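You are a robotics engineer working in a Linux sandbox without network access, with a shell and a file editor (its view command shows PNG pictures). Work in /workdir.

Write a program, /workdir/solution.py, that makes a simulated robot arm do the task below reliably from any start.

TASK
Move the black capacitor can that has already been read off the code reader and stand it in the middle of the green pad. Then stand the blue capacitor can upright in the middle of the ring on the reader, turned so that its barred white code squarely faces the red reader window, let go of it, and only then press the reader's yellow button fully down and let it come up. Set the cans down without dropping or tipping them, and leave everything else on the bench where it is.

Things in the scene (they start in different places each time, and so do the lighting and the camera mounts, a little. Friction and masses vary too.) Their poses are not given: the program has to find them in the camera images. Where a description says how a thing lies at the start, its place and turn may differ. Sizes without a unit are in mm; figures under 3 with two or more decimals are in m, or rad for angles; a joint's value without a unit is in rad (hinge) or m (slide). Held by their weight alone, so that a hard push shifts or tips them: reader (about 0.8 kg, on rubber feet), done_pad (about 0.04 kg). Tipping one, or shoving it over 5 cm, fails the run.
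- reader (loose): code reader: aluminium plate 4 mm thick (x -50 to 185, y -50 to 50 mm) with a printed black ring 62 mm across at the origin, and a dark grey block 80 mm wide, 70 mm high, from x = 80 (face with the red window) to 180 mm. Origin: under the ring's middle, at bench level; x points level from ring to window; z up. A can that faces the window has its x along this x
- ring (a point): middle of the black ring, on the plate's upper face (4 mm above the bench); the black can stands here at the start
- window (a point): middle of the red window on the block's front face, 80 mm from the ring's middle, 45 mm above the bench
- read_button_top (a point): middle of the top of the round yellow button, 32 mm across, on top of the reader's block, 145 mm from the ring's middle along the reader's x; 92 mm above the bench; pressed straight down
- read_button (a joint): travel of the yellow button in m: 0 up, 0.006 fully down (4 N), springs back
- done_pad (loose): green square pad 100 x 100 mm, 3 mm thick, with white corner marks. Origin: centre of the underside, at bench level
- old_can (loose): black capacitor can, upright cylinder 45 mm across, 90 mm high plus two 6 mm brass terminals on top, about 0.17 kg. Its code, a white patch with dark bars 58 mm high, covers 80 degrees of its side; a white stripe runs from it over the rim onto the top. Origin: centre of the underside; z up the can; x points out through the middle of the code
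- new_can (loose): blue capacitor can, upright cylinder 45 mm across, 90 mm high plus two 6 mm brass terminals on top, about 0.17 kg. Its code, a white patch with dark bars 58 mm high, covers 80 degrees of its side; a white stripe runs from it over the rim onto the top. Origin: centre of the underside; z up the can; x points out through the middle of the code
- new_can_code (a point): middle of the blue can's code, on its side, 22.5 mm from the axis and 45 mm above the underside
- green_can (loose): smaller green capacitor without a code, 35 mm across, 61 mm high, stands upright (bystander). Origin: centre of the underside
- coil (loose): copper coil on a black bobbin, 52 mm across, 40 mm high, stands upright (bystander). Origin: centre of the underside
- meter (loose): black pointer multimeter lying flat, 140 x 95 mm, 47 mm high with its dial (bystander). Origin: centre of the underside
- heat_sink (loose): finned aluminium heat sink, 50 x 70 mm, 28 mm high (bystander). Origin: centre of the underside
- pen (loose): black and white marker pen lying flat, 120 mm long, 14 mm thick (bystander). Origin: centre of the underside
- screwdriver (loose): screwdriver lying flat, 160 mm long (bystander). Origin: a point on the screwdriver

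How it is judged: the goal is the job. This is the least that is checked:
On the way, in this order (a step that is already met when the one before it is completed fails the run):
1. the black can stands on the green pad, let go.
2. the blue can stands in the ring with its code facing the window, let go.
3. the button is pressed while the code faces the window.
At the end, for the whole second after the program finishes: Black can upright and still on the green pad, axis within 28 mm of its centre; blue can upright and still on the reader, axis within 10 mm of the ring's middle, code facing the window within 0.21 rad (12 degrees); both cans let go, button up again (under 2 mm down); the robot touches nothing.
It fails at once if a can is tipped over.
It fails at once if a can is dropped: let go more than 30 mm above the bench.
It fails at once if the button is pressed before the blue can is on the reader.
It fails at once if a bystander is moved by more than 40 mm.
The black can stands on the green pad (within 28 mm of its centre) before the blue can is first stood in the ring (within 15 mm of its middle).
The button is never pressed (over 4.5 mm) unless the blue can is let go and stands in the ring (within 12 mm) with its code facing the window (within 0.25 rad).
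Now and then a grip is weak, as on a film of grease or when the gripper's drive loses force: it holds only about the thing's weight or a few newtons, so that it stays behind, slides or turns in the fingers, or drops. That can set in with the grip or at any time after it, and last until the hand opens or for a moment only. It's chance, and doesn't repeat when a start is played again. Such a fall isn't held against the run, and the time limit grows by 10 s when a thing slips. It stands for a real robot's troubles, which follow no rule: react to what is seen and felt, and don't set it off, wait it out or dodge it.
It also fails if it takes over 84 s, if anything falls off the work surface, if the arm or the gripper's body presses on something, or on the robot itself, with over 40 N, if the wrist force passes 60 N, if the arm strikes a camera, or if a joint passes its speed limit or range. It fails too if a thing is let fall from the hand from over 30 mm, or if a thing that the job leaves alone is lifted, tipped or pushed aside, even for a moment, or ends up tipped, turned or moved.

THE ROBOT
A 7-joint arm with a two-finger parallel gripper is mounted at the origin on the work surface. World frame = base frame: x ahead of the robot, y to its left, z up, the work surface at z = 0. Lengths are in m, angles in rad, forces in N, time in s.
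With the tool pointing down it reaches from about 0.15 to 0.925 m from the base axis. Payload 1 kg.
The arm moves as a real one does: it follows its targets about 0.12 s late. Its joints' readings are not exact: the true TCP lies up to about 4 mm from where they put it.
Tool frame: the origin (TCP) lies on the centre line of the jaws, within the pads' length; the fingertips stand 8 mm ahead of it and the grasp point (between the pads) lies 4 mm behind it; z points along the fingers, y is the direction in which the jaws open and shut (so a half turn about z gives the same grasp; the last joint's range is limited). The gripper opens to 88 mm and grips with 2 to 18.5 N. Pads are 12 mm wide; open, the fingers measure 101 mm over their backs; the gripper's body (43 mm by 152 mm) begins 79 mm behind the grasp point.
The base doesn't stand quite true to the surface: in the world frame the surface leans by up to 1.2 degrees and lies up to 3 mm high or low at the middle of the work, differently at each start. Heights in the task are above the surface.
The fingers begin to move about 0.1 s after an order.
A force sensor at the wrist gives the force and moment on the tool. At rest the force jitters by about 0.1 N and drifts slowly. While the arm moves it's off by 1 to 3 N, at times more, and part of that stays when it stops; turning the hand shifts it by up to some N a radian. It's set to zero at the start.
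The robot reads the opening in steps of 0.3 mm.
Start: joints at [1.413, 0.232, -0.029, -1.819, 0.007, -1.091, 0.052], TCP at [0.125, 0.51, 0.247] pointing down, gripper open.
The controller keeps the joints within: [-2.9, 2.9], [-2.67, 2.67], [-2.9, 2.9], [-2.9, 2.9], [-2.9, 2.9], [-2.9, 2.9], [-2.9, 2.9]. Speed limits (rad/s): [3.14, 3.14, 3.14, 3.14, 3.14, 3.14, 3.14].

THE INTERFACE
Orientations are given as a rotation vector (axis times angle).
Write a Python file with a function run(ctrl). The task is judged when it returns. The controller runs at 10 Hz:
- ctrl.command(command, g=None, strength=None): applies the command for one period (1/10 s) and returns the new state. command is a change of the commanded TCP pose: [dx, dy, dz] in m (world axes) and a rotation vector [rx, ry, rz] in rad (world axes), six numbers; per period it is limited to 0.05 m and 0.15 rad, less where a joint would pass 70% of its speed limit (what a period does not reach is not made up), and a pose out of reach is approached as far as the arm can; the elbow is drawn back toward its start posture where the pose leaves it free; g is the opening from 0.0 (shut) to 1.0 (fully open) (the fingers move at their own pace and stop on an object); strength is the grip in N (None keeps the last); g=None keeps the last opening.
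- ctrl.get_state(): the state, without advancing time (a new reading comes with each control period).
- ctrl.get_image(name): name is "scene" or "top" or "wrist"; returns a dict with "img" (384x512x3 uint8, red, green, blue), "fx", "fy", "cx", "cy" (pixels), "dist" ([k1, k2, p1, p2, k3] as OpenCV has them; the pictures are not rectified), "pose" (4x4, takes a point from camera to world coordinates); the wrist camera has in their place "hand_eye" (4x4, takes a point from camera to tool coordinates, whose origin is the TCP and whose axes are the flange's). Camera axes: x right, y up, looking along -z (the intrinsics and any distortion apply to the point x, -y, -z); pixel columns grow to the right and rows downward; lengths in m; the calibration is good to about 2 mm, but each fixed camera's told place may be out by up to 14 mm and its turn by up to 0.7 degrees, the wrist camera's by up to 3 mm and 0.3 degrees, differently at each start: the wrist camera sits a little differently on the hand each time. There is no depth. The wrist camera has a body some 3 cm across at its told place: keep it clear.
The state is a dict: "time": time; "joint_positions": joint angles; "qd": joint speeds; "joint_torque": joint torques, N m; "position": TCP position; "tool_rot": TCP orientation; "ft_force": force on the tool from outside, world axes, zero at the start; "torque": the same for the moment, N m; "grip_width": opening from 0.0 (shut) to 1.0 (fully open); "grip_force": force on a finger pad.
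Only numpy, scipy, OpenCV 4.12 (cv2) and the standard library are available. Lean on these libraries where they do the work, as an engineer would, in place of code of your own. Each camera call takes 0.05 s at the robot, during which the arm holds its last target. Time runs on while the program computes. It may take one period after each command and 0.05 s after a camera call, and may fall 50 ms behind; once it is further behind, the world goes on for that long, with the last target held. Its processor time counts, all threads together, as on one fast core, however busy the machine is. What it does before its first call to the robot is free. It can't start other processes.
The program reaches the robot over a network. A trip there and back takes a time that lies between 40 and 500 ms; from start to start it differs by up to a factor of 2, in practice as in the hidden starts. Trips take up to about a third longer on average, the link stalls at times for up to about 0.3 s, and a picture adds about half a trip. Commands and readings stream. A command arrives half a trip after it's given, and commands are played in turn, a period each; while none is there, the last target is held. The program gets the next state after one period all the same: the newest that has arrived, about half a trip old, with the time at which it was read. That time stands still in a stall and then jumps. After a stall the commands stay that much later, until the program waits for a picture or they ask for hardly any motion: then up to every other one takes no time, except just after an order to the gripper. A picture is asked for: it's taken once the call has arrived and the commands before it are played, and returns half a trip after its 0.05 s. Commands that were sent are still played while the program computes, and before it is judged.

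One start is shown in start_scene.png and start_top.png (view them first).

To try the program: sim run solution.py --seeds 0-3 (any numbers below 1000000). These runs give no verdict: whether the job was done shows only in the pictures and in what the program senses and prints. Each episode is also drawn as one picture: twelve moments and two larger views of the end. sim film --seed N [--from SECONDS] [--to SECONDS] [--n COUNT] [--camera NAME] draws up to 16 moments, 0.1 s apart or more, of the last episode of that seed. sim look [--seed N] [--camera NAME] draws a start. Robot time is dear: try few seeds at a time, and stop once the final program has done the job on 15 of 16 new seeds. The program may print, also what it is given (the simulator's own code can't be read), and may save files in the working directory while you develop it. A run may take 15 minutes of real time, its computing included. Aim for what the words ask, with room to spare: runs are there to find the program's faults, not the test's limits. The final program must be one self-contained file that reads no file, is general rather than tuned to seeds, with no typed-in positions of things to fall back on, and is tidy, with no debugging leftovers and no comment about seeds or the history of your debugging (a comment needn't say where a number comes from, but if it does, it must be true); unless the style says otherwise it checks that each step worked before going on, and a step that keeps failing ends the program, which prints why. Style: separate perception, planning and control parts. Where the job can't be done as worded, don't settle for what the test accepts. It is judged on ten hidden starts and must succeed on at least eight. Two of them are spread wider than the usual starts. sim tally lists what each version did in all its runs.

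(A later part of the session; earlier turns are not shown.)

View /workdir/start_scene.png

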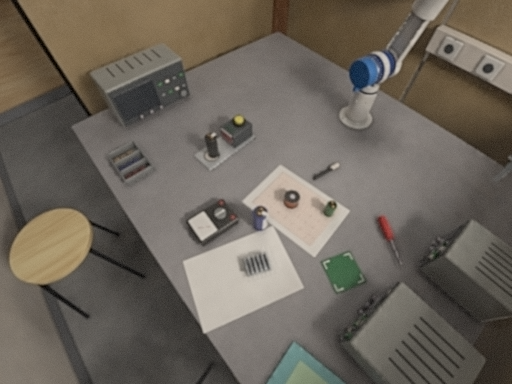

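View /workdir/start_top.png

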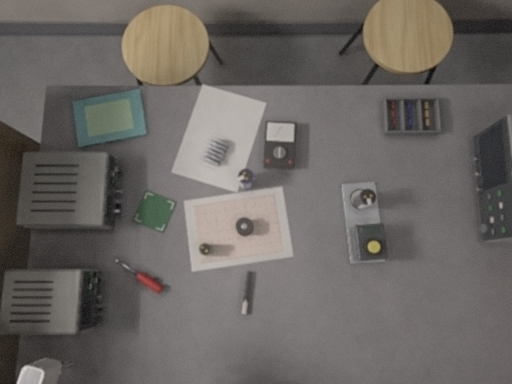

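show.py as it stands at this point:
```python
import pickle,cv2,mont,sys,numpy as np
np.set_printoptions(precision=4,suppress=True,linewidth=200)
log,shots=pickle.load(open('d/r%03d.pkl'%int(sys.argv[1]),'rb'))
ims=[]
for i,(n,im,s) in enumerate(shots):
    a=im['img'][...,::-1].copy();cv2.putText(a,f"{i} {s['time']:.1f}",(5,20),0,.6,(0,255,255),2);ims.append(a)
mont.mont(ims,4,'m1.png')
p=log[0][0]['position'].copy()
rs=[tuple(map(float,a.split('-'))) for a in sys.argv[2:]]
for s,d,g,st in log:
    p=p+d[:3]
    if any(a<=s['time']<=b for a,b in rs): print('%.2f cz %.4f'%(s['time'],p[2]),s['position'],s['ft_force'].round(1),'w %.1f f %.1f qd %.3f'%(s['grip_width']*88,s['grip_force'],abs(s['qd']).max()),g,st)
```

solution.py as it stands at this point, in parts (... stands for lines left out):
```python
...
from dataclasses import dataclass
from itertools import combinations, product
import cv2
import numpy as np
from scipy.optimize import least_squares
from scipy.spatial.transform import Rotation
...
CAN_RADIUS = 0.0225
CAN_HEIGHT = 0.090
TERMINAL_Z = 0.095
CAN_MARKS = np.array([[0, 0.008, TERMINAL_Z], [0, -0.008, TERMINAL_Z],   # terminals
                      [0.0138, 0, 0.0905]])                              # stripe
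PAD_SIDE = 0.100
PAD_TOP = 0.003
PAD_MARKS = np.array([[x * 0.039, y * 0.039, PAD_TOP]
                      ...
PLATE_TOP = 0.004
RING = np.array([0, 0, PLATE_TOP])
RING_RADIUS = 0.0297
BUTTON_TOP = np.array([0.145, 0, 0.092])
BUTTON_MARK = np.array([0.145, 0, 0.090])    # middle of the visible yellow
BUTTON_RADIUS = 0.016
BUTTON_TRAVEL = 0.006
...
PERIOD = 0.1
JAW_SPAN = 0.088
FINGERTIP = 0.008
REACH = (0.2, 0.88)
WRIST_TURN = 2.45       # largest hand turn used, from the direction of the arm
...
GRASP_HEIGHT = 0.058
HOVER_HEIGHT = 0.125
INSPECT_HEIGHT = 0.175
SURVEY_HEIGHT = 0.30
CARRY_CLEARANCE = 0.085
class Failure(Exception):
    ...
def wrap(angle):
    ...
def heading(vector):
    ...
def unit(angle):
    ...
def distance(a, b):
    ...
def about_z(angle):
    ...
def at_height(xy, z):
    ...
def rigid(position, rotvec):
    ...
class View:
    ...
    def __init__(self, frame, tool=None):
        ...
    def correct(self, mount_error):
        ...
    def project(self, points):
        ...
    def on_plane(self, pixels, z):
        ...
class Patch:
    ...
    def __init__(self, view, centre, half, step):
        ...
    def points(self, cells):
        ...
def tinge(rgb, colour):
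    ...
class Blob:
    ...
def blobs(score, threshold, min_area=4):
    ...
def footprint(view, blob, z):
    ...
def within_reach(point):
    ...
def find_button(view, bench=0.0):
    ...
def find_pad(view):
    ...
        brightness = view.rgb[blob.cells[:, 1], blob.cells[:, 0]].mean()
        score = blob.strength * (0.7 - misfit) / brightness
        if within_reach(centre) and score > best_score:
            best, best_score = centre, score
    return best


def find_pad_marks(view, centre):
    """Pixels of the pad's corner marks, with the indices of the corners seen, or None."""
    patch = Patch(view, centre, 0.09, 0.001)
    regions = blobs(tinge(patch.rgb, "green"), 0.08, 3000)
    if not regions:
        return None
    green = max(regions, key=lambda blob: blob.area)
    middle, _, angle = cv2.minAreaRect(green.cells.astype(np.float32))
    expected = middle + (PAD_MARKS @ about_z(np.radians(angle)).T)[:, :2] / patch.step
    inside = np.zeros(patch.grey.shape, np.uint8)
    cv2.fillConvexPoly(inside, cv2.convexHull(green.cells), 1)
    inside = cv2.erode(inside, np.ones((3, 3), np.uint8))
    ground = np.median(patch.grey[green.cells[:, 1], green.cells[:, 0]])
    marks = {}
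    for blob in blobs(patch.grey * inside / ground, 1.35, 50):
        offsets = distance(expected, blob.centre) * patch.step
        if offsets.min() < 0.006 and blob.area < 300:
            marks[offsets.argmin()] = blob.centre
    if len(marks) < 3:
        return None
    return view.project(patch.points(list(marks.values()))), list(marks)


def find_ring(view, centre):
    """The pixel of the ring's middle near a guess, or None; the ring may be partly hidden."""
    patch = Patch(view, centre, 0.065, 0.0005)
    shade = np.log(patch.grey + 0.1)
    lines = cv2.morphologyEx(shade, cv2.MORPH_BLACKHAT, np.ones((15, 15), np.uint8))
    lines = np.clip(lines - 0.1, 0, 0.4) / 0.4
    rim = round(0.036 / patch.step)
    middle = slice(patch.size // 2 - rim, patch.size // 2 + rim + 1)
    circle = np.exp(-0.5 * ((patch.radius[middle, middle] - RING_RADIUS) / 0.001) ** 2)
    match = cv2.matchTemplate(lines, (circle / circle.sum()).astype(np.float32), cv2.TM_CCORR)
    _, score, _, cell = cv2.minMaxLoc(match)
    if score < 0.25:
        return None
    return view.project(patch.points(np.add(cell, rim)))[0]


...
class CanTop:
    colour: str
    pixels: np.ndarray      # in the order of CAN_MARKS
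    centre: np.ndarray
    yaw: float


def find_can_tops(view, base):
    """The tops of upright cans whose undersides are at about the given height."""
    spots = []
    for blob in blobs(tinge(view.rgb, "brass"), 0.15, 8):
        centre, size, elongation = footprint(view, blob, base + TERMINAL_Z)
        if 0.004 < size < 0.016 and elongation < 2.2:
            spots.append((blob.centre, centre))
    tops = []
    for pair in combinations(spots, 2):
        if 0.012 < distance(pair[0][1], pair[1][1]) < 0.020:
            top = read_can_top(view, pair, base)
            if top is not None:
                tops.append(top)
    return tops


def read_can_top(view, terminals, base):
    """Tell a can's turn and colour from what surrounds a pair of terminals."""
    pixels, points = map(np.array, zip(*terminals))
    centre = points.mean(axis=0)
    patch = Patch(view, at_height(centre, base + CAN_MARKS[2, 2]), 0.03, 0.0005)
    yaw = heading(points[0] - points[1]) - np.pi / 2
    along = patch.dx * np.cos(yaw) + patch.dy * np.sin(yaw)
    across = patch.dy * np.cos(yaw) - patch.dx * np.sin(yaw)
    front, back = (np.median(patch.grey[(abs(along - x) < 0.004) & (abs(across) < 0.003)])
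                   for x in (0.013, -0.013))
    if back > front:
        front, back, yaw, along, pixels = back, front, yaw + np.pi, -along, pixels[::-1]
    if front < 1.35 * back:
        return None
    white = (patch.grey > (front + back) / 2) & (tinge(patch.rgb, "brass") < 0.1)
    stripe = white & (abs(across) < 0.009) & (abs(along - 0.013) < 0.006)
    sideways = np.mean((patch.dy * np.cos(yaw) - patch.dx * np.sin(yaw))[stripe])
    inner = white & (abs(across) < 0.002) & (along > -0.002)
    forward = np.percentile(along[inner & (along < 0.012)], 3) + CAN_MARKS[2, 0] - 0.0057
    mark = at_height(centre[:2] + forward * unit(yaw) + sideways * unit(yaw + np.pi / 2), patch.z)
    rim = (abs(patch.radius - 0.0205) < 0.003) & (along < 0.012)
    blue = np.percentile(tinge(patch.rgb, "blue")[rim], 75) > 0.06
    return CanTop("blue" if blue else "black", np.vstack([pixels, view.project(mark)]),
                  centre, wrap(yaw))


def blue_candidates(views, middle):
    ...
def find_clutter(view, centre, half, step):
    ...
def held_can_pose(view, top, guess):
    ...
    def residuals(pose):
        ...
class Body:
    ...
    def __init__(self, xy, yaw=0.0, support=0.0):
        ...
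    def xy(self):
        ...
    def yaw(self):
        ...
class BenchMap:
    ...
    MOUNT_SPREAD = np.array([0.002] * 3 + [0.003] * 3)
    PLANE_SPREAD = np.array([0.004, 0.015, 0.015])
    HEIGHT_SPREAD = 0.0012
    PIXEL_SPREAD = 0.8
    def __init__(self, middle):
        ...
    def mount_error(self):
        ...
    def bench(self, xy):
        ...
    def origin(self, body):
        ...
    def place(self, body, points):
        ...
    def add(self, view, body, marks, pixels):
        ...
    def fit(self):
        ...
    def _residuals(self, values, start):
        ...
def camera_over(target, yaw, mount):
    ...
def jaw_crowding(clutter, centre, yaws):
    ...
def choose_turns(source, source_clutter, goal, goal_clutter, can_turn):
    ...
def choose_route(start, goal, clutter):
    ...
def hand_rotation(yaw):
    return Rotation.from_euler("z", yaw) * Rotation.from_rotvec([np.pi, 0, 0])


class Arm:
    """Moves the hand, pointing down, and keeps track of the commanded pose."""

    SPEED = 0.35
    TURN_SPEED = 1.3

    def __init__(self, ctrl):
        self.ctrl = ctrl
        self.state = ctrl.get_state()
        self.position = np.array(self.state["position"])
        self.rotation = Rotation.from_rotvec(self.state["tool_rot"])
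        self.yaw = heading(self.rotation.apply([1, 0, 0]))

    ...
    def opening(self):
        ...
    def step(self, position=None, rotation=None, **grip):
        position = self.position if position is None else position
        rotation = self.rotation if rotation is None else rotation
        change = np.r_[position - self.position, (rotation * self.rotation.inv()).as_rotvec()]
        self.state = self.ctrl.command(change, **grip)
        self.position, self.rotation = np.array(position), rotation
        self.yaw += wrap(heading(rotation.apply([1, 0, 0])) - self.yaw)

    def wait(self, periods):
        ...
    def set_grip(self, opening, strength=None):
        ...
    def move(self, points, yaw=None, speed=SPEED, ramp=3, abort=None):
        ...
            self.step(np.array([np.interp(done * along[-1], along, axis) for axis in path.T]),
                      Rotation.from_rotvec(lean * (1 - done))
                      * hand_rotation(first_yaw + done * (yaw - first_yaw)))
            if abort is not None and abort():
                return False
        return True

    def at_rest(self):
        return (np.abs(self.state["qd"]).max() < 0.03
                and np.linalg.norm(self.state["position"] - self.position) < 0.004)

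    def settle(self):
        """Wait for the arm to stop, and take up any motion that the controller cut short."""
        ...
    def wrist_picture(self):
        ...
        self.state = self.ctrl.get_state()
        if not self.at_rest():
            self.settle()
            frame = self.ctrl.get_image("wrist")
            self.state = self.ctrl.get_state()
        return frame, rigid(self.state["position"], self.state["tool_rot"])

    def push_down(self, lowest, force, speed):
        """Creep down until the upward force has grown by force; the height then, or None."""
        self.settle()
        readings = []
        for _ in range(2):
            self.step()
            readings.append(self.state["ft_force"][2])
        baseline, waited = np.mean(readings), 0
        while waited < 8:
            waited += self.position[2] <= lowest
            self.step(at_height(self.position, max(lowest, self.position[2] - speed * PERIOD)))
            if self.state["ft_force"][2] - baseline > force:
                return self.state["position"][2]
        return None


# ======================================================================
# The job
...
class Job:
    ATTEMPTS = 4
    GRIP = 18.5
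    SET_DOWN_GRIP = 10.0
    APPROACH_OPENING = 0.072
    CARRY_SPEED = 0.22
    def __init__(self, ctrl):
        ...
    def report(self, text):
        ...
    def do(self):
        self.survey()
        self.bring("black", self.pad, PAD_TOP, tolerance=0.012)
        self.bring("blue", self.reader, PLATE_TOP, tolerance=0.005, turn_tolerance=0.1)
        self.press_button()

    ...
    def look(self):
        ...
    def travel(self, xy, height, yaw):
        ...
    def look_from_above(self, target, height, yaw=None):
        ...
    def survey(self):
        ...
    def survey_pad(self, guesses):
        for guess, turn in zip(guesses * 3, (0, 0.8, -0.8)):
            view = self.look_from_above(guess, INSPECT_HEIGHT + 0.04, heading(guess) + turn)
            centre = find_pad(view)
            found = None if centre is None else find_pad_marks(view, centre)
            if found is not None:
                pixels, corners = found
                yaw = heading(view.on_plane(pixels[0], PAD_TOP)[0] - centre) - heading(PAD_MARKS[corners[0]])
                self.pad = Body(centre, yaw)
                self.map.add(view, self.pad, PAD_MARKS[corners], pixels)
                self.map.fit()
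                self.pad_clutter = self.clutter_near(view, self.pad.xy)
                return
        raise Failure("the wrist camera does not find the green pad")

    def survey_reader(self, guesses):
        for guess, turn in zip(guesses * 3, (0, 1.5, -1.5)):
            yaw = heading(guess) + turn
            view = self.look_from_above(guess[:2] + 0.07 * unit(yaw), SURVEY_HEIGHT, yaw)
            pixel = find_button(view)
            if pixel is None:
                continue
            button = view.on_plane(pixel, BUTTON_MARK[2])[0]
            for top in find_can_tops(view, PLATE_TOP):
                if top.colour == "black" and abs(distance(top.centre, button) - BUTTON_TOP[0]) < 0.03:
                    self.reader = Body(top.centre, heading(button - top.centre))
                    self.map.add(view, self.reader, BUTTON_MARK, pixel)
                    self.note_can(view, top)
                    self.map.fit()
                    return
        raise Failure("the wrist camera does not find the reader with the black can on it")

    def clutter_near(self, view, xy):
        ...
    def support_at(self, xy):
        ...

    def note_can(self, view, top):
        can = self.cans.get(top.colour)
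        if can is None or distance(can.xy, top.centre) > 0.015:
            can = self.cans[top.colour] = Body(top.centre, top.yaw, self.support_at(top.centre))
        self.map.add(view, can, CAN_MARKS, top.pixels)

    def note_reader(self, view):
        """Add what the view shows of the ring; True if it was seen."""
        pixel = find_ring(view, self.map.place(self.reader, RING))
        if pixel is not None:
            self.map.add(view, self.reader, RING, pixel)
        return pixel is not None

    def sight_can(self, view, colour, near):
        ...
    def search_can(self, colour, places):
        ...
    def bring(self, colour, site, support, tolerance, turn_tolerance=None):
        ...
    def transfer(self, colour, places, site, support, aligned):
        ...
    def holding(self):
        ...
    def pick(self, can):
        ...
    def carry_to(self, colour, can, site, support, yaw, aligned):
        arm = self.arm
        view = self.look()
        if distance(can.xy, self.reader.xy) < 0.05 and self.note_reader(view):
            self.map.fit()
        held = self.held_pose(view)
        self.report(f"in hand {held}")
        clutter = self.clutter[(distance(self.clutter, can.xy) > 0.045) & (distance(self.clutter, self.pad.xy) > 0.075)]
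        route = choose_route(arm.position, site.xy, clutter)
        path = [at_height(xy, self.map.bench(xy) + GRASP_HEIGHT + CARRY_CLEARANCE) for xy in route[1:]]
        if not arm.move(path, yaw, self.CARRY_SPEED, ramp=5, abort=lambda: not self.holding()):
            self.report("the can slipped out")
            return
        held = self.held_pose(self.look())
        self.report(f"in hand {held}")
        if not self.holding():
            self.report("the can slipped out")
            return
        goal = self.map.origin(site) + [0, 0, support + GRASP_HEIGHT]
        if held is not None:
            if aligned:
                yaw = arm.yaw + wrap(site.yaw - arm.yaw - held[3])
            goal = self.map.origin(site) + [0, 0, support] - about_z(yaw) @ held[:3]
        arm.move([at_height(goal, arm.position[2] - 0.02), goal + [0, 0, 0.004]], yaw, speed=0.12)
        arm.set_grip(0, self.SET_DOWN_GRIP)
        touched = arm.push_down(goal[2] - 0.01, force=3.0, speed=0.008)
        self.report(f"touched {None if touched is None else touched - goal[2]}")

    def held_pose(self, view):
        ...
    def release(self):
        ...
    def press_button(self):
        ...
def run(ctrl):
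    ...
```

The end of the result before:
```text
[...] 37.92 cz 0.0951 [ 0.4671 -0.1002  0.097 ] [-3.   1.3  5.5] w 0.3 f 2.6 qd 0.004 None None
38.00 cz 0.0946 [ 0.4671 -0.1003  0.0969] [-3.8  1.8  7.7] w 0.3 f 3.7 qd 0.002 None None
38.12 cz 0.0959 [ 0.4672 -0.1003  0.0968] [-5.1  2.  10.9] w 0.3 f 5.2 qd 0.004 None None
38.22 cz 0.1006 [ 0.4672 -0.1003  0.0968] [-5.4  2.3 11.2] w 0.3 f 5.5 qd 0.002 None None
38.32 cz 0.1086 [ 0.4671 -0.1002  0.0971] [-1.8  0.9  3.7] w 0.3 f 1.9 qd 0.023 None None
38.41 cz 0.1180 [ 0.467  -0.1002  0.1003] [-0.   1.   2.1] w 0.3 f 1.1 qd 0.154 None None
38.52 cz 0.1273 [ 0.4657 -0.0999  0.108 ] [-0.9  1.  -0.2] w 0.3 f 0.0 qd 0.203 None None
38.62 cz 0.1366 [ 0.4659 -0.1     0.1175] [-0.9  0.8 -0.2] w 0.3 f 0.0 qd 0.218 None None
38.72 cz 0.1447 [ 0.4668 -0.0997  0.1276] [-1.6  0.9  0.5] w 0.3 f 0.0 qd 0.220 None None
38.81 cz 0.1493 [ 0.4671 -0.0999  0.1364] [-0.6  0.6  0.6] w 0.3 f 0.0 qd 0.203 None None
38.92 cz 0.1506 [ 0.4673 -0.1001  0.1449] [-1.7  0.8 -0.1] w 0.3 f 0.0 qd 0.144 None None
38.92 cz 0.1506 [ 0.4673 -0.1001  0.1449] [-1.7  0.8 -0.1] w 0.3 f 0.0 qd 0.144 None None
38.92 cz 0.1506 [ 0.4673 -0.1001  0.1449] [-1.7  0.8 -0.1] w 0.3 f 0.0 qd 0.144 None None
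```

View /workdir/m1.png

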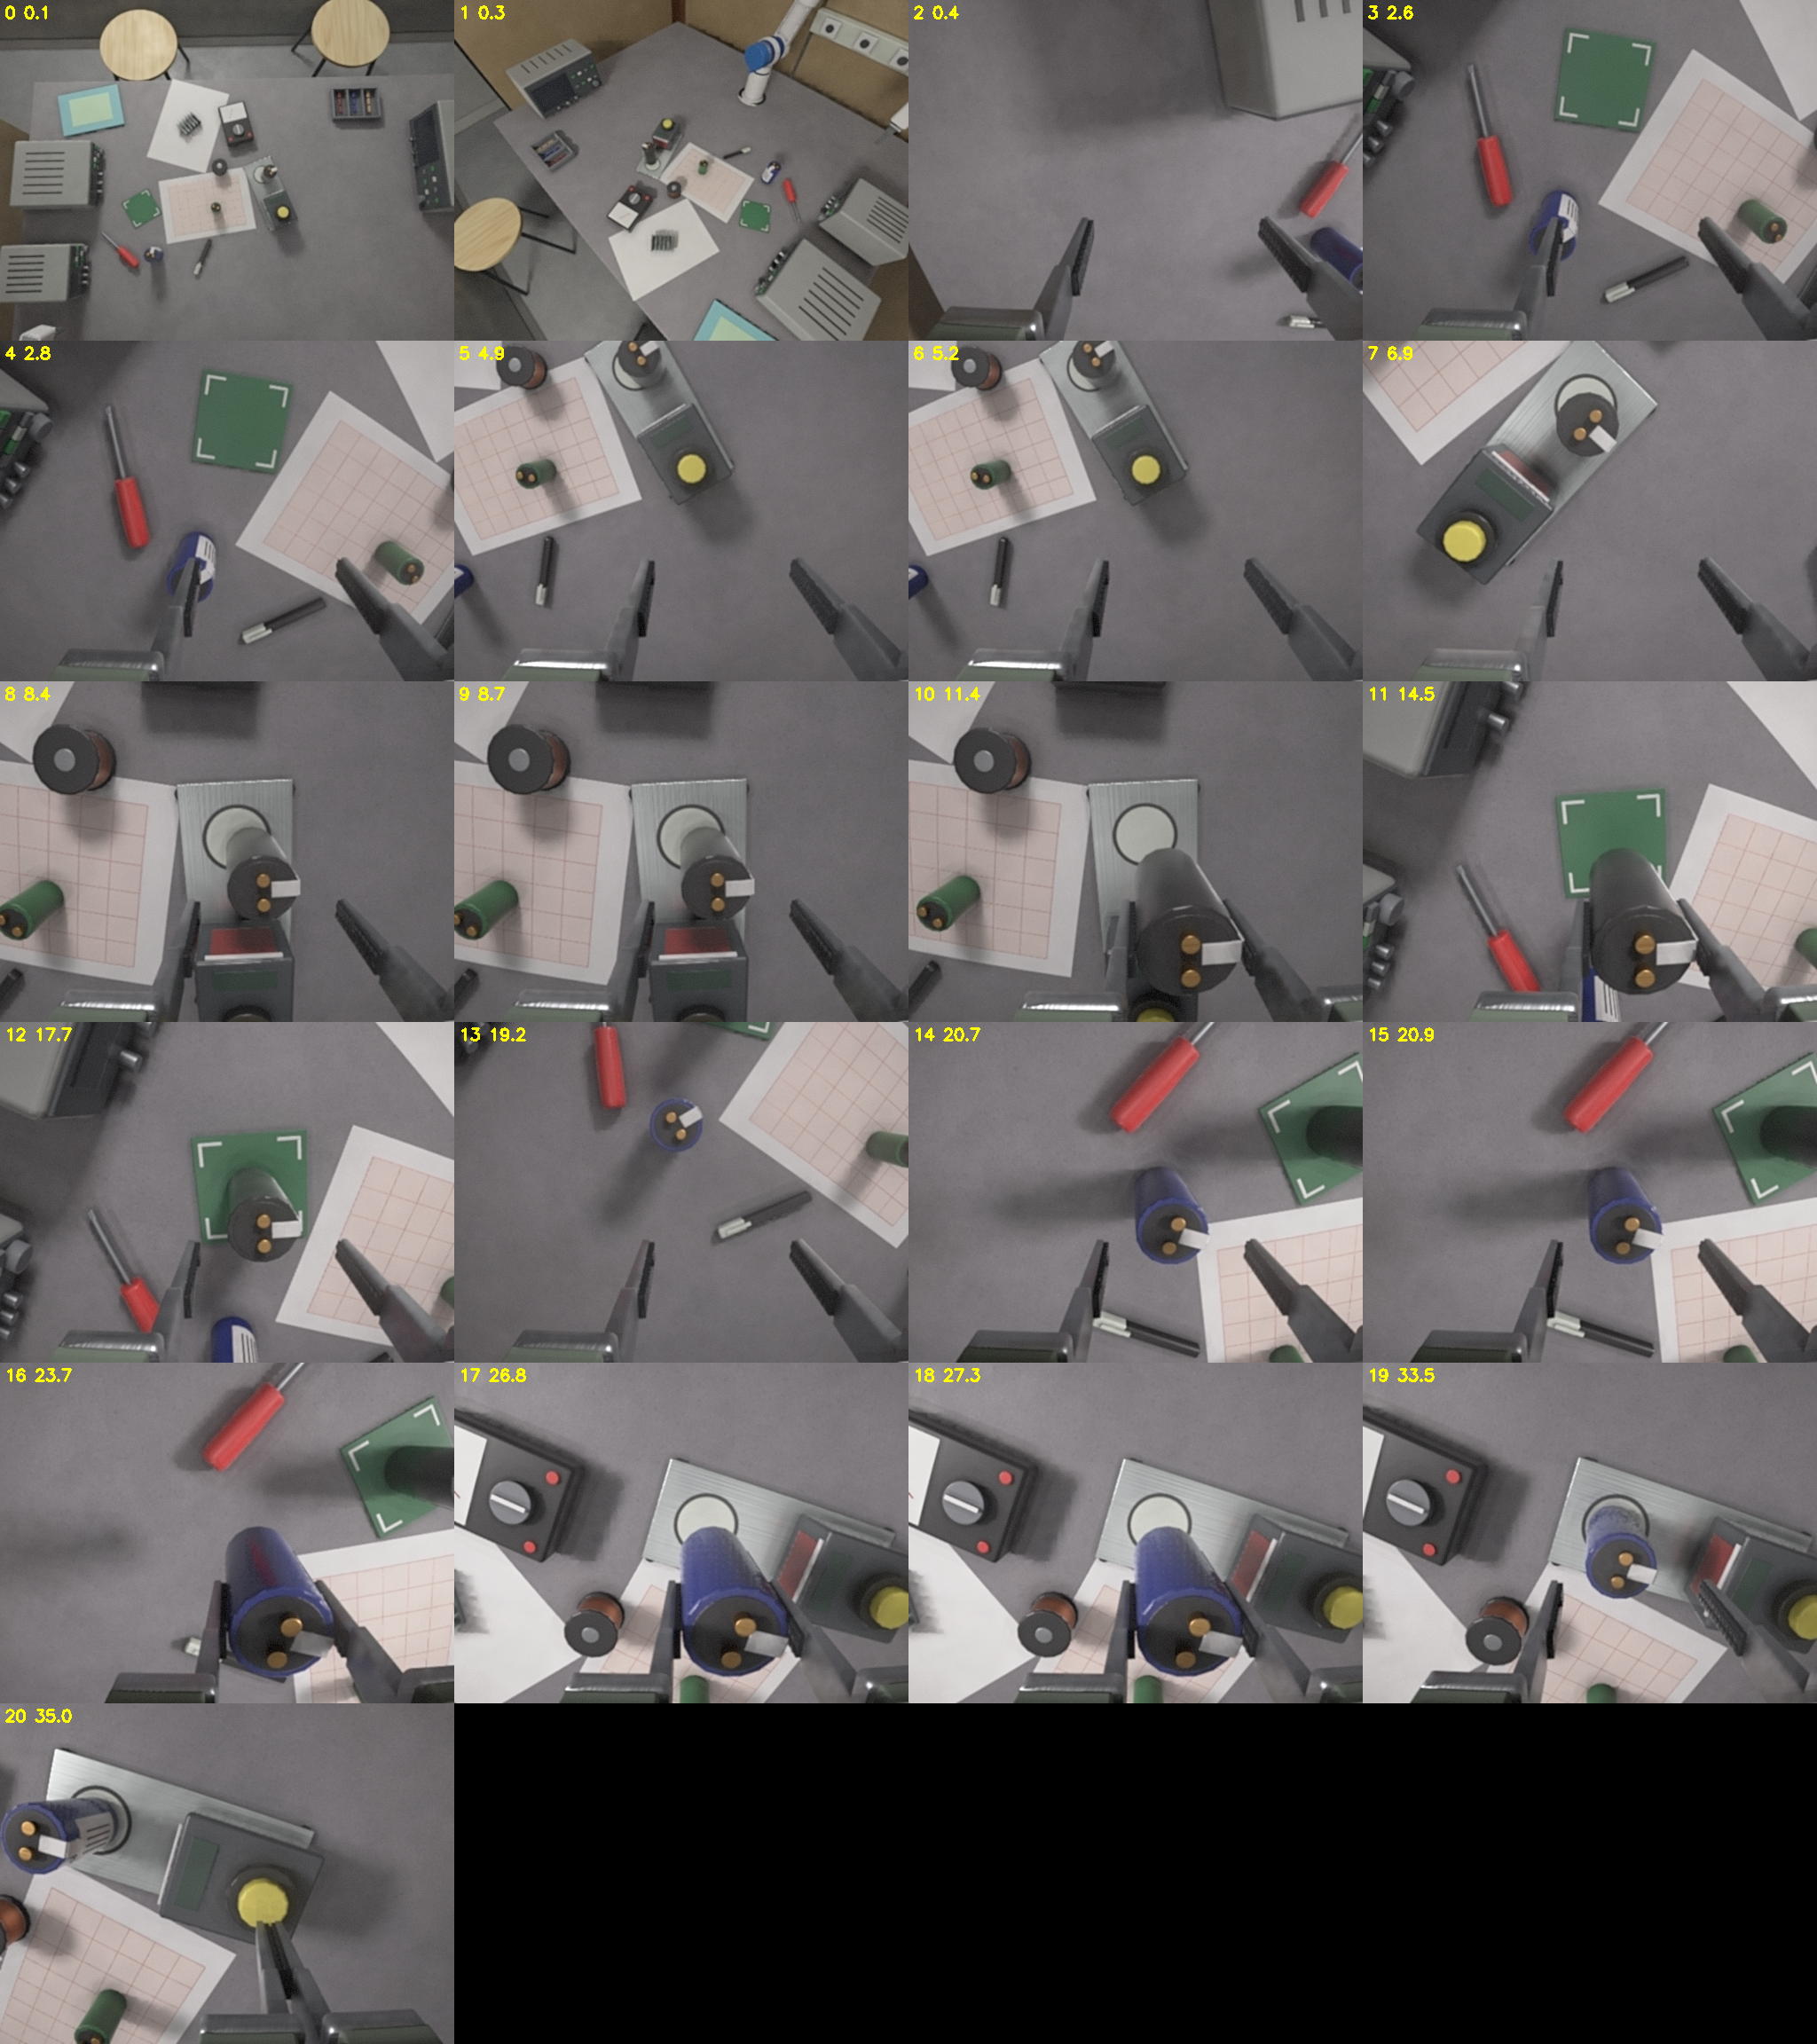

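```bash
cd /workdir; cat > t4.py <<'E'
import pickle,cv2,numpy as np,solution as S,mont
np.set_printoptions(precision=4,suppress=True,linewidth=200)
log,shots=pickle.load(open('d/r000.pkl','rb'))
V=[S.View(im,S.rigid(s['position'],s['tool_rot']) if n=='wrist' else None) for n,im,s in shots]
for v in V[2:]: v.correct(S.rigid([.0023,-.0007,.0003],[.0005,.0003,-.0046]))
for i in(10,11,16,18):
    v=V[i];z=v.tool[2,3]-.058
    print(i,[(b.centre,b.area,S.footprint(v,b,z+.095)[1:]) for b in S.blobs(S.tinge(v.rgb,'brass'),.15,8)])
for i in(7,9,10,18,19,20):
    r=S.find_ring(V[i],np.array([.6,-.046,.005])); print(i,V[i].tool[:3,3],r is not None and V[i].on_plane(r,.005),[(t.centre,t.yaw) for t in S.find_can_tops(V[i],.005)])
for i in(6,7,18,19,20): print(i,V[i].on_plane(S.find_button(V[i]),.093))
def tri(obs):
    rs=[]
    for i,uv in obs:
        o=V[i].pose[:3,3];r=V[i].on_plane(np.array(uv,float),0)[0]-o;rs.append((o,r/np.linalg.norm(r)))
    A=sum(np.eye(3)-np.outer(r,r) for o,r in rs);b=sum((np.eye(3)-np.outer(r,r))@o for o,r in rs);p=np.linalg.solve(A,b)
    return p,[np.linalg.norm(np.cross(p-o,r)) for o,r in rs]
ims=[(np.clip(S.tinge(V[i].rgb,'brass')*2,0,1)*255).astype('u1')[...,None].repeat(3,2) for i in(10,16)]
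mont.mont([cv2.resize(a,None,fx=1.5,fy=1.5) for a in ims+[shots[i][1]['img'][...,::-1] for i in (0,1,4,11)]],2,'m1.png')
E
python3 t4.py
```

View /workdir/m1.png

```text
10 [(array([125.5337,  97.3285]), np.int32(235), (np.float64(0.005721479537613625), np.float64(4.019972771954265))), (array([ 16.5542, 258.617 ]), np.int32(187), (np.float64(0.006045239426532689), np.float64(1.492090097969261))), (array([ 33.6442, 271.32  ]), np.int32(192), (np.float64(0.006148473072418197), np.float64(1.435215557430994))), (array([316.9707, 312.9411]), np.int32(1373), (np.float64(0.01742224964732287), np.float64(3.6791990132025845))), (array([277.2388, 376.5957]), np.int32(658), (np.float64(0.013000852110450394), np.float64(1.830109010990453)))]
11 [(array([316.936 , 294.9041]), np.int32(673), (np.float64(0.010935113787917151), np.float64(1.442415682370688))), (array([317.0958, 331.848 ]), np.int32(630), (np.float64(0.011367472215832702), np.float64(1.4653702947136213)))]
16 [(array([327.5573, 296.362 ]), np.int32(625), (np.float64(0.01059570856247094), np.float64(1.1352058156242497))), (array([311.6738, 333.0219]), np.int32(480), (np.float64(0.009898894650810465), np.float64(1.1259271716805348)))]
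18 [(array([490.9041, 274.8353]), np.int32(2024), (np.float64(0.020239365679297006), np.float64(1.3085753969978966))), (array([169.4487, 276.4824]), np.int32(728), (np.float64(0.012196635915637879), np.float64(2.1065412469289866))), (array([326.642 , 295.7756]), np.int32(653), (np.float64(0.010870484903431813), np.float64(1.2562046002569986))), (array([311.5113, 332.5746]), np.int32(521), (np.float64(0.01033402308354331), np.float64(1.2562566656351184)))]
7 [ 0.5845 -0.1384  0.1757] [[ 0.6015 -0.0475  0.005 ]] [(array([ 0.597 , -0.0623,  0.1   ]), np.float64(-1.1991491883470558))]
9 [ 0.5962 -0.0624  0.1302] [[ 0.601  -0.0475  0.005 ]] [(array([ 0.5964, -0.0625,  0.1   ]), np.float64(-1.2021418526451204)), (array([0.5226, 0.0873, 0.1   ]), np.float64(-0.49262767441244115))]
10 [ 0.5972 -0.0618  0.146 ] [[ 0.6015 -0.047   0.005 ]] []
18 [ 0.6017 -0.0461  0.1453] [[ 0.601  -0.0465  0.005 ]] []
19 [ 0.6012 -0.0452  0.1308] [[ 0.601 -0.047  0.005]] [(array([ 0.6043, -0.0452,  0.1   ]), np.float64(-2.7649018666110603))]
20 [ 0.4666 -0.0977  0.1324] [[ 0.6025 -0.0485  0.005 ]] [(array([ 0.6049, -0.0467,  0.1   ]), np.float64(-2.7528188724007796))]
6 [[ 0.4677 -0.0984  0.093 ]]
7 [[ 0.4694 -0.0968  0.093 ]]
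18 [[ 0.4722 -0.0977  0.093 ]]
19 [[ 0.476  -0.0948  0.093 ]]
20 [[ 0.4686 -0.1015  0.093 ]]
```

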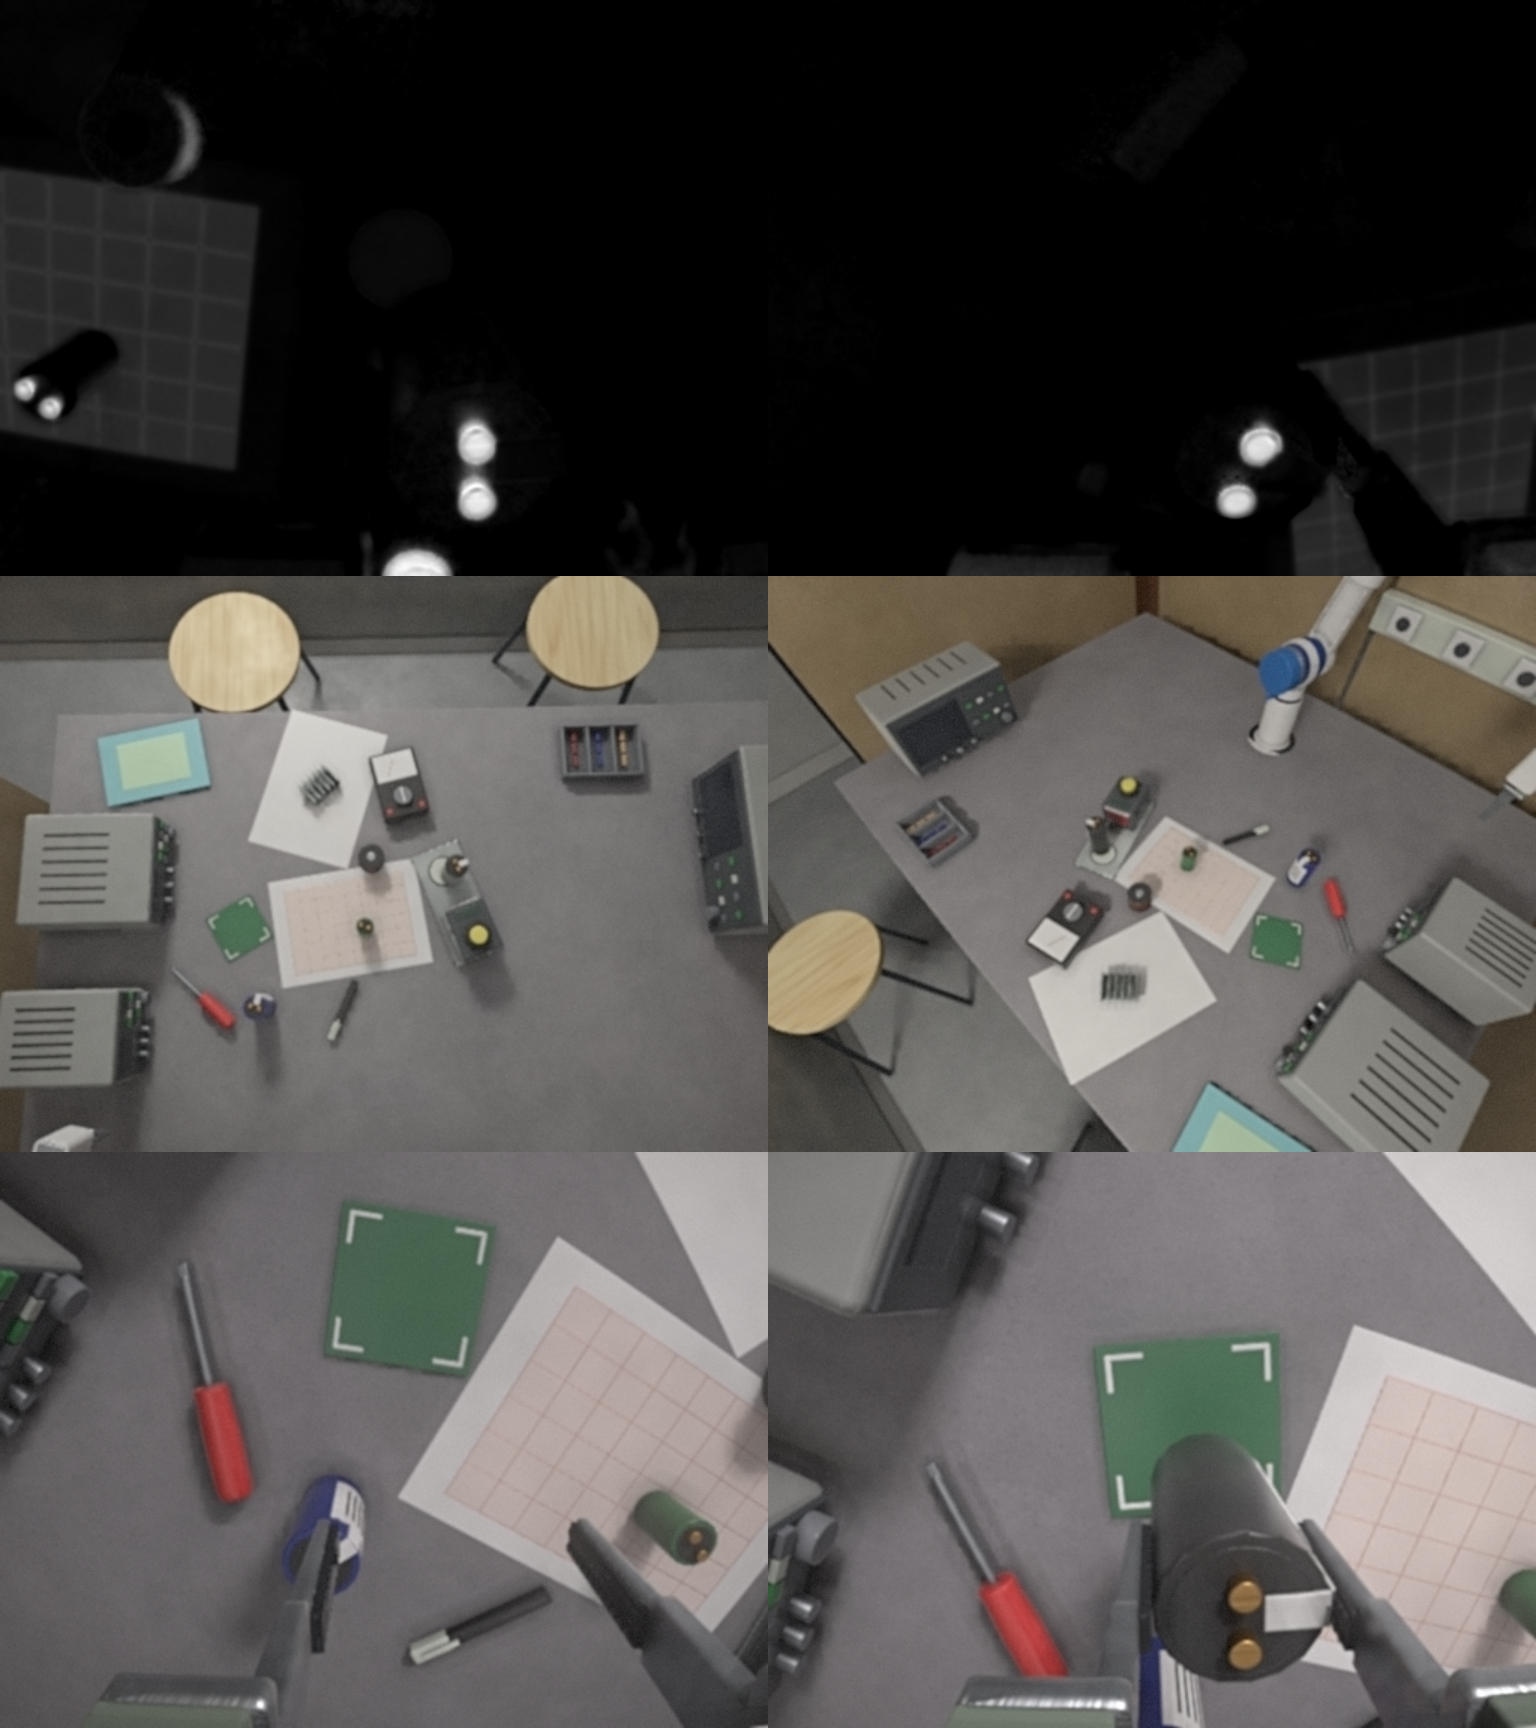

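```bash
cd /workdir; sed -i '/^for i in(/,/^def tri/{/^def tri/!d}; /^ims=/,$d' t4.py; cat >> t4.py <<'E'
print(tri([(11,(58,106)),(0,(100,232))]),tri([(11,(58,106)),(1,(393,271))]),tri([(0,(100,232)),(1,(393,271))]))
print('box2',tri([(0,(77,276)),(1,(421,255))]),tri([(0,(76,339)),(1,(458,203))]),tri([(0,(76,339)),(2,(418,130))]),tri([(1,(458,203)),(2,(418,130))]))
for i in (12,): cv2.imwrite('m1.png',np.hstack([cv2.resize(shots[12][1]['img'][...,::-1],None,fx=1.5,fy=1.5),cv2.resize(shots[1][1]['img'][180:372,256:,::-1],None,fx=3,fy=3),]))
E
python3 t4.py; sim film --seed 1 --from 14.5 --to 17 --n 4 --camera top
```

View /workdir/m1.png

```text
(array([0.4892, 0.5323, 0.0491]), [np.float64(0.00012133548148513382), np.float64(0.00012133548148501626)]) (array([0.503 , 0.5098, 0.0829]), [np.float64(0.0059113309629066505), np.float64(0.005911330962906646)]) (array([0.4903, 0.5199, 0.0577]), [np.float64(0.008952291345771538), np.float64(0.008952291345771643)])
box2 (array([0.3723, 0.5744, 0.0347]), [np.float64(0.021110563375209515), np.float64(0.021110563375209574)]) (array([0.2119, 0.5489, 0.1143]), [np.float64(0.0065418125132430715), np.float64(0.006541812513242901)]) (array([0.2192, 0.5381, 0.1598]), [np.float64(0.001981488276415526), np.float64(0.001981488276415527)]) (array([0.2336, 0.5352, 0.1319]), [np.float64(0.0020949578975750205), np.float64(0.0020949578975750895)])
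picture: /workdir/pics/part_0_1.png
```

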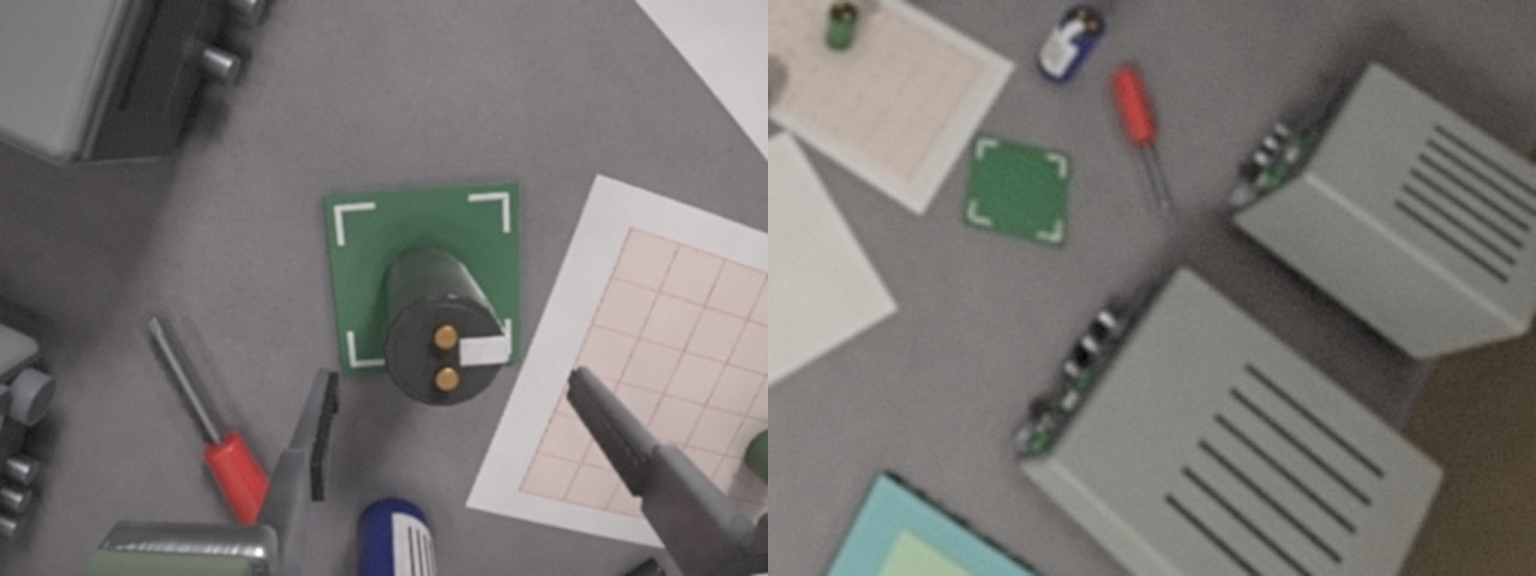

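```bash
cd /workdir; cat > ed.py <<'E'
import re
class Ed:
    def __init__(s): s.t=open('/workdir/solution.py').read()
    def rep(s,a,b):
        assert s.t.count(a)==1,(s.t.count(a),a); s.t=s.t.replace(a,b)
    def between(s,a,b,new):
        i=s.t.index(a); j=s.t.index(b,i+len(a)); s.t=s.t[:i]+new+s.t[j:]
    def save(s): open('/workdir/solution.py','w').write(s.t)
E
python3 - <<'E'
from ed import Ed
e=Ed()
e.between("def find_pad_marks","def find_ring",'''def pad_turn(view, centre):
    """The yaw of the pad's edges."""
    green = tinge(Patch(view, centre, 0.08, 0.002).rgb, "green")
    cells = max(blobs(green, 0.09), key=lambda blob: blob.area).cells
    return np.radians(cv2.minAreaRect(cells.astype(np.float32))[2])


def find_pad_marks(view, expected):
    """Indices and pixels of those corner marks that show whole near their expected places."""
    corners, pixels = [], []
    for corner, place in enumerate(expected):
        patch = Patch(view, place, 0.024, 0.0005)
        green = tinge(patch.rgb, "green") > 0.08
        if green.mean() < 0.25:
            continue
        level = (np.median(patch.grey[green]) + np.percentile(patch.grey[patch.radius < 0.012], 95)) / 2
        for blob in blobs(patch.grey, level, 200):
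            shape = np.zeros(green.shape, np.uint8)
            shape[blob.cells[:, 1], blob.cells[:, 0]] = 1
            border = cv2.dilate(shape, np.ones((9, 9))) > cv2.dilate(shape, np.ones((7, 7)))
            centre = patch.points(blob.cells.mean(axis=0))[0]
            if (blob.area * patch.step ** 2 < 1.9e-4 and distance(centre, place) < 0.008
                    and green[border].mean() > 0.93):
                corners.append(corner)
                pixels.append(view.project(centre)[0])
    return corners, pixels


''')
e.between("def find_can_tops","    tops = []",'''def find_terminals(view, z):
    """Pixels and places of the small brass spots, taken to be at height z."""
    brass = tinge(view.rgb, "brass")
    peaks = cv2.dilate(brass, np.ones((9, 9)))
    spots = []
    for blob in blobs(brass - 0.65 * peaks.clip(0.22), 0, 6):
        centre, size, elongation = footprint(view, blob, z)
        if 0.004 < size < 0.015 and elongation < 2.2 and blob.strength > 0.03:
            spots.append((blob.centre, centre))
    return spots


def find_can_tops(view, base):
    """The tops of upright cans whose undersides are at about the given height."""
    spots = find_terminals(view, base + TERMINAL_Z)
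''')
e.rep('''    if front < 1.35 * back:
        return None
''','''    cap = (abs(patch.radius - 0.016) < 0.002) & (along < 0.012) & (abs(along) > 0.006)
    if (front < 1.35 * back or np.mean(patch.grey[cap] < (front + back) / 2) < 0.9
            or np.mean(tinge(patch.rgb, "green")[cap] > 0.08) > 0.08):
        return None
''')
e.rep('''    forward = np.percentile(along[inner & (along < 0.012)], 3)''','''    if not inner.any():
        return None
    forward = np.percentile(along[inner], 2)''')
e.rep("& (along > -0.002)\n","& (abs(along - 0.005) < 0.007)\n")
e.rep("stripe = white & (abs(across) < 0.009) & (abs(along - 0.013) < 0.006)","stripe = white & (abs(across) < 0.009) & (abs(along - 0.011) < 0.006)")
e.rep('''    sideways = np.mean((patch.dy * np.cos(yaw) - patch.dx * np.sin(yaw))[stripe])
''','')
e.rep('''    mark = at_height(''','''    sideways = across[stripe].mean()
    mark = at_height(''')
e.rep("front, back, yaw, along, pixels = back, front, yaw + np.pi, -along, pixels[::-1]","front, back, yaw, pixels = back, front, yaw + np.pi, pixels[::-1]\n        along, across = -along, -across")
e.rep("if not inner.any():","if not (inner.any() and stripe.any()):")
e.between("    def at_rest","    def push_down",'''    def read(self, state):
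        """Take in a reading; speed is that of the TCP, with turning counted at 0.1 m."""
        elapsed = state["time"] - self.state["time"]
        if elapsed > 0.05:
            turn = Rotation.from_rotvec(state["tool_rot"]) * Rotation.from_rotvec(self.state["tool_rot"]).inv()
            shift = np.linalg.norm(state["position"] - self.state["position"])
            self.speed = (shift + 0.1 * turn.magnitude()) / elapsed
            self.still = self.still + 1 if self.speed < self.REST_SPEED else 0
        self.state = state

    def arrived(self):
        return self.still > 0 and np.linalg.norm(self.state["position"] - self.position) < 0.004

    def settle(self):
        """Wait for the arm to stop; False if it stopped short of the commanded place."""
        self.still = min(self.still, 1)
        for _ in range(40):
            if self.arrived():
                return True
            if self.still >= 8:
                self.position = np.array(self.state["position"])
                self.rotation = Rotation.from_rotvec(self.state["tool_rot"])
                return False
            self.step()
        raise Failure("the arm does not come to rest")

    def wrist_picture(self):
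        """A picture taken at rest, with the tool pose that goes with it."""
        self.wait(3)
        for _ in range(3):
            frame = self.ctrl.get_image("wrist")
            self.read(self.ctrl.get_state())
            pictured = self.state["position"]
            if np.linalg.norm(pictured - self.position) < 0.002:
                break
            self.settle()
            if np.linalg.norm(pictured - self.state["position"]) < 0.0005:
                break
        return frame, rigid(self.state["position"], self.state["tool_rot"])

''')
e.rep("self.state = self.ctrl.command(change, **grip)","self.read(self.ctrl.command(change, **grip))")
e.rep("    TURN_SPEED = 1.3\n","    TURN_SPEED = 1.3\n    REST_SPEED = 0.012\n")
e.rep("        self.state = ctrl.get_state()\n","        self.state = ctrl.get_state()\n        self.speed, self.still = 0.0, 1\n")
e.between("    def push_down","# =====",'''    def push_down(self, lowest, force, speed):
        """Creep down until the upward force has grown by force; the height then, or None."""
        self.settle()
        baseline, waited = self.state["ft_force"][2], 0
        while waited < 8:
            waited += self.position[2] <= lowest
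            self.step(at_height(self.position, max(lowest, self.position[2] - speed * PERIOD)))
            if self.state["ft_force"][2] - baseline > force:
                return self.state["position"][2]
        return None


''')
e.between("            found = None if","        raise Failure(\"the wrist camera does not find the green",'''            if centre is None:
                continue
            self.pad = Body(centre, pad_turn(view, centre))
            if self.note_pad(view) >= 3:
                self.map.fit()
                self.pad_clutter = self.clutter_near(view, self.pad.xy)
                return
''')
e.rep('''    def note_reader(self''','''    def note_pad(self, view):
        """Add what the view shows of the pad's marks; returns how many were seen."""
        corners, pixels = find_pad_marks(view, self.map.place(self.pad, PAD_MARKS))
        if len(corners) >= 2:
            self.map.add(view, self.pad, PAD_MARKS[corners], pixels)
        return len(corners)

    def note_reader(self''')
e.rep("guess[:2] + 0.07 * unit(yaw)","guess[:2] + 0.12 * unit(yaw)")
e.rep("self.look_from_above(guess, INSPECT_HEIGHT + 0.04, heading(guess) + turn)","self.look_from_above(guess[:2] + 0.03 * unit(heading(guess) + turn), INSPECT_HEIGHT + 0.04, heading(guess) + turn)")
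e.rep('''        held = self.held_pose(self.look())
''','''        view = self.look()
        self.note_pad(view) if site is self.pad else self.note_reader(view)
        self.map.fit()
        held = self.held_pose(view)
''')
e.rep('''        self.report(f"touched''','''        if touched is not None:
            arm.step(at_height(arm.position, touched - 0.0005))
        self.report(f"touched''')
e.rep("tolerance=0.005","tolerance=0.006")
e.save()
E
cat > t5.py <<'E'
import pickle,cv2,numpy as np,solution as S,sys
np.set_printoptions(precision=4,suppress=True,linewidth=200)
log,shots=pickle.load(open('d/r%03d.pkl'%int(sys.argv[1]),'rb'))
V=[S.View(im,S.rigid(s['position'],s['tool_rot']) if n=='wrist' else None) for n,im,s in shots]
c=S.find_pad(V[3]);y=S.pad_turn(V[3],c);E=S.PAD_MARKS@S.about_z(y).T+[c[0],c[1],0]
for i,v in enumerate(V):
    if i>2: print(i,[(t.colour,t.centre,round(t.yaw,2)) for t in S.find_can_tops(v,.004)],[(t.colour,t.centre,round(t.yaw,2)) for t in S.find_can_tops(v,v.tool[2,3]-.058) if S.distance(t.centre,v.tool[:3,3])<.03],S.find_pad_marks(v,E)[0])
E
python3 t5.py 0
```

```text
3 [] [] [0, 1, 2, 3]
4 [] [] [0, 1, 2, 3]
5 [('black', array([ 0.5982, -0.0608,  0.099 ]), np.float64(-1.2))] [] []
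6 [('black', array([ 0.5972, -0.0611,  0.099 ]), np.float64(-1.21))] [] []
7 [('black', array([ 0.5945, -0.0621,  0.099 ]), np.float64(-1.2))] [] []
8 [('black', array([ 0.5943, -0.0607,  0.099 ]), np.float64(-1.21))] [] []
9 [('black', array([ 0.5944, -0.0607,  0.099 ]), np.float64(-1.22))] [] []
10 [] [('black', array([ 0.5959, -0.0598,  0.183 ]), np.float64(-1.21))] []
11 [] [('black', array([0.4915, 0.3637, 0.1789]), np.float64(-1.08))] [0, 3]
12 [('black', array([0.491 , 0.3636, 0.099 ]), np.float64(-1.08))] [] [0, 1, 3]
13 [('blue', array([0.3416, 0.3103, 0.099 ]), np.float64(-0.31))] [] []
14 [('blue', array([0.3414, 0.3086, 0.099 ]), np.float64(-0.31))] [] [1, 2]
15 [('blue', array([0.3411, 0.3086, 0.099 ]), np.float64(-0.32))] [] [1, 2]
16 [] [('blue', array([0.3422, 0.3088, 0.1842]), np.float64(-0.32))] [0, 1, 2]
17 [] [('blue', array([ 0.6029, -0.0443,  0.1824]), np.float64(-2.78))] []
18 [] [('blue', array([ 0.6026, -0.0446,  0.1823]), np.float64(-2.78))] []
19 [('blue', array([ 0.6053, -0.0429,  0.099 ]), np.float64(-2.77))] [] []
20 [('blue', array([ 0.6071, -0.0444,  0.099 ]), np.float64(-2.76))] [] []
```

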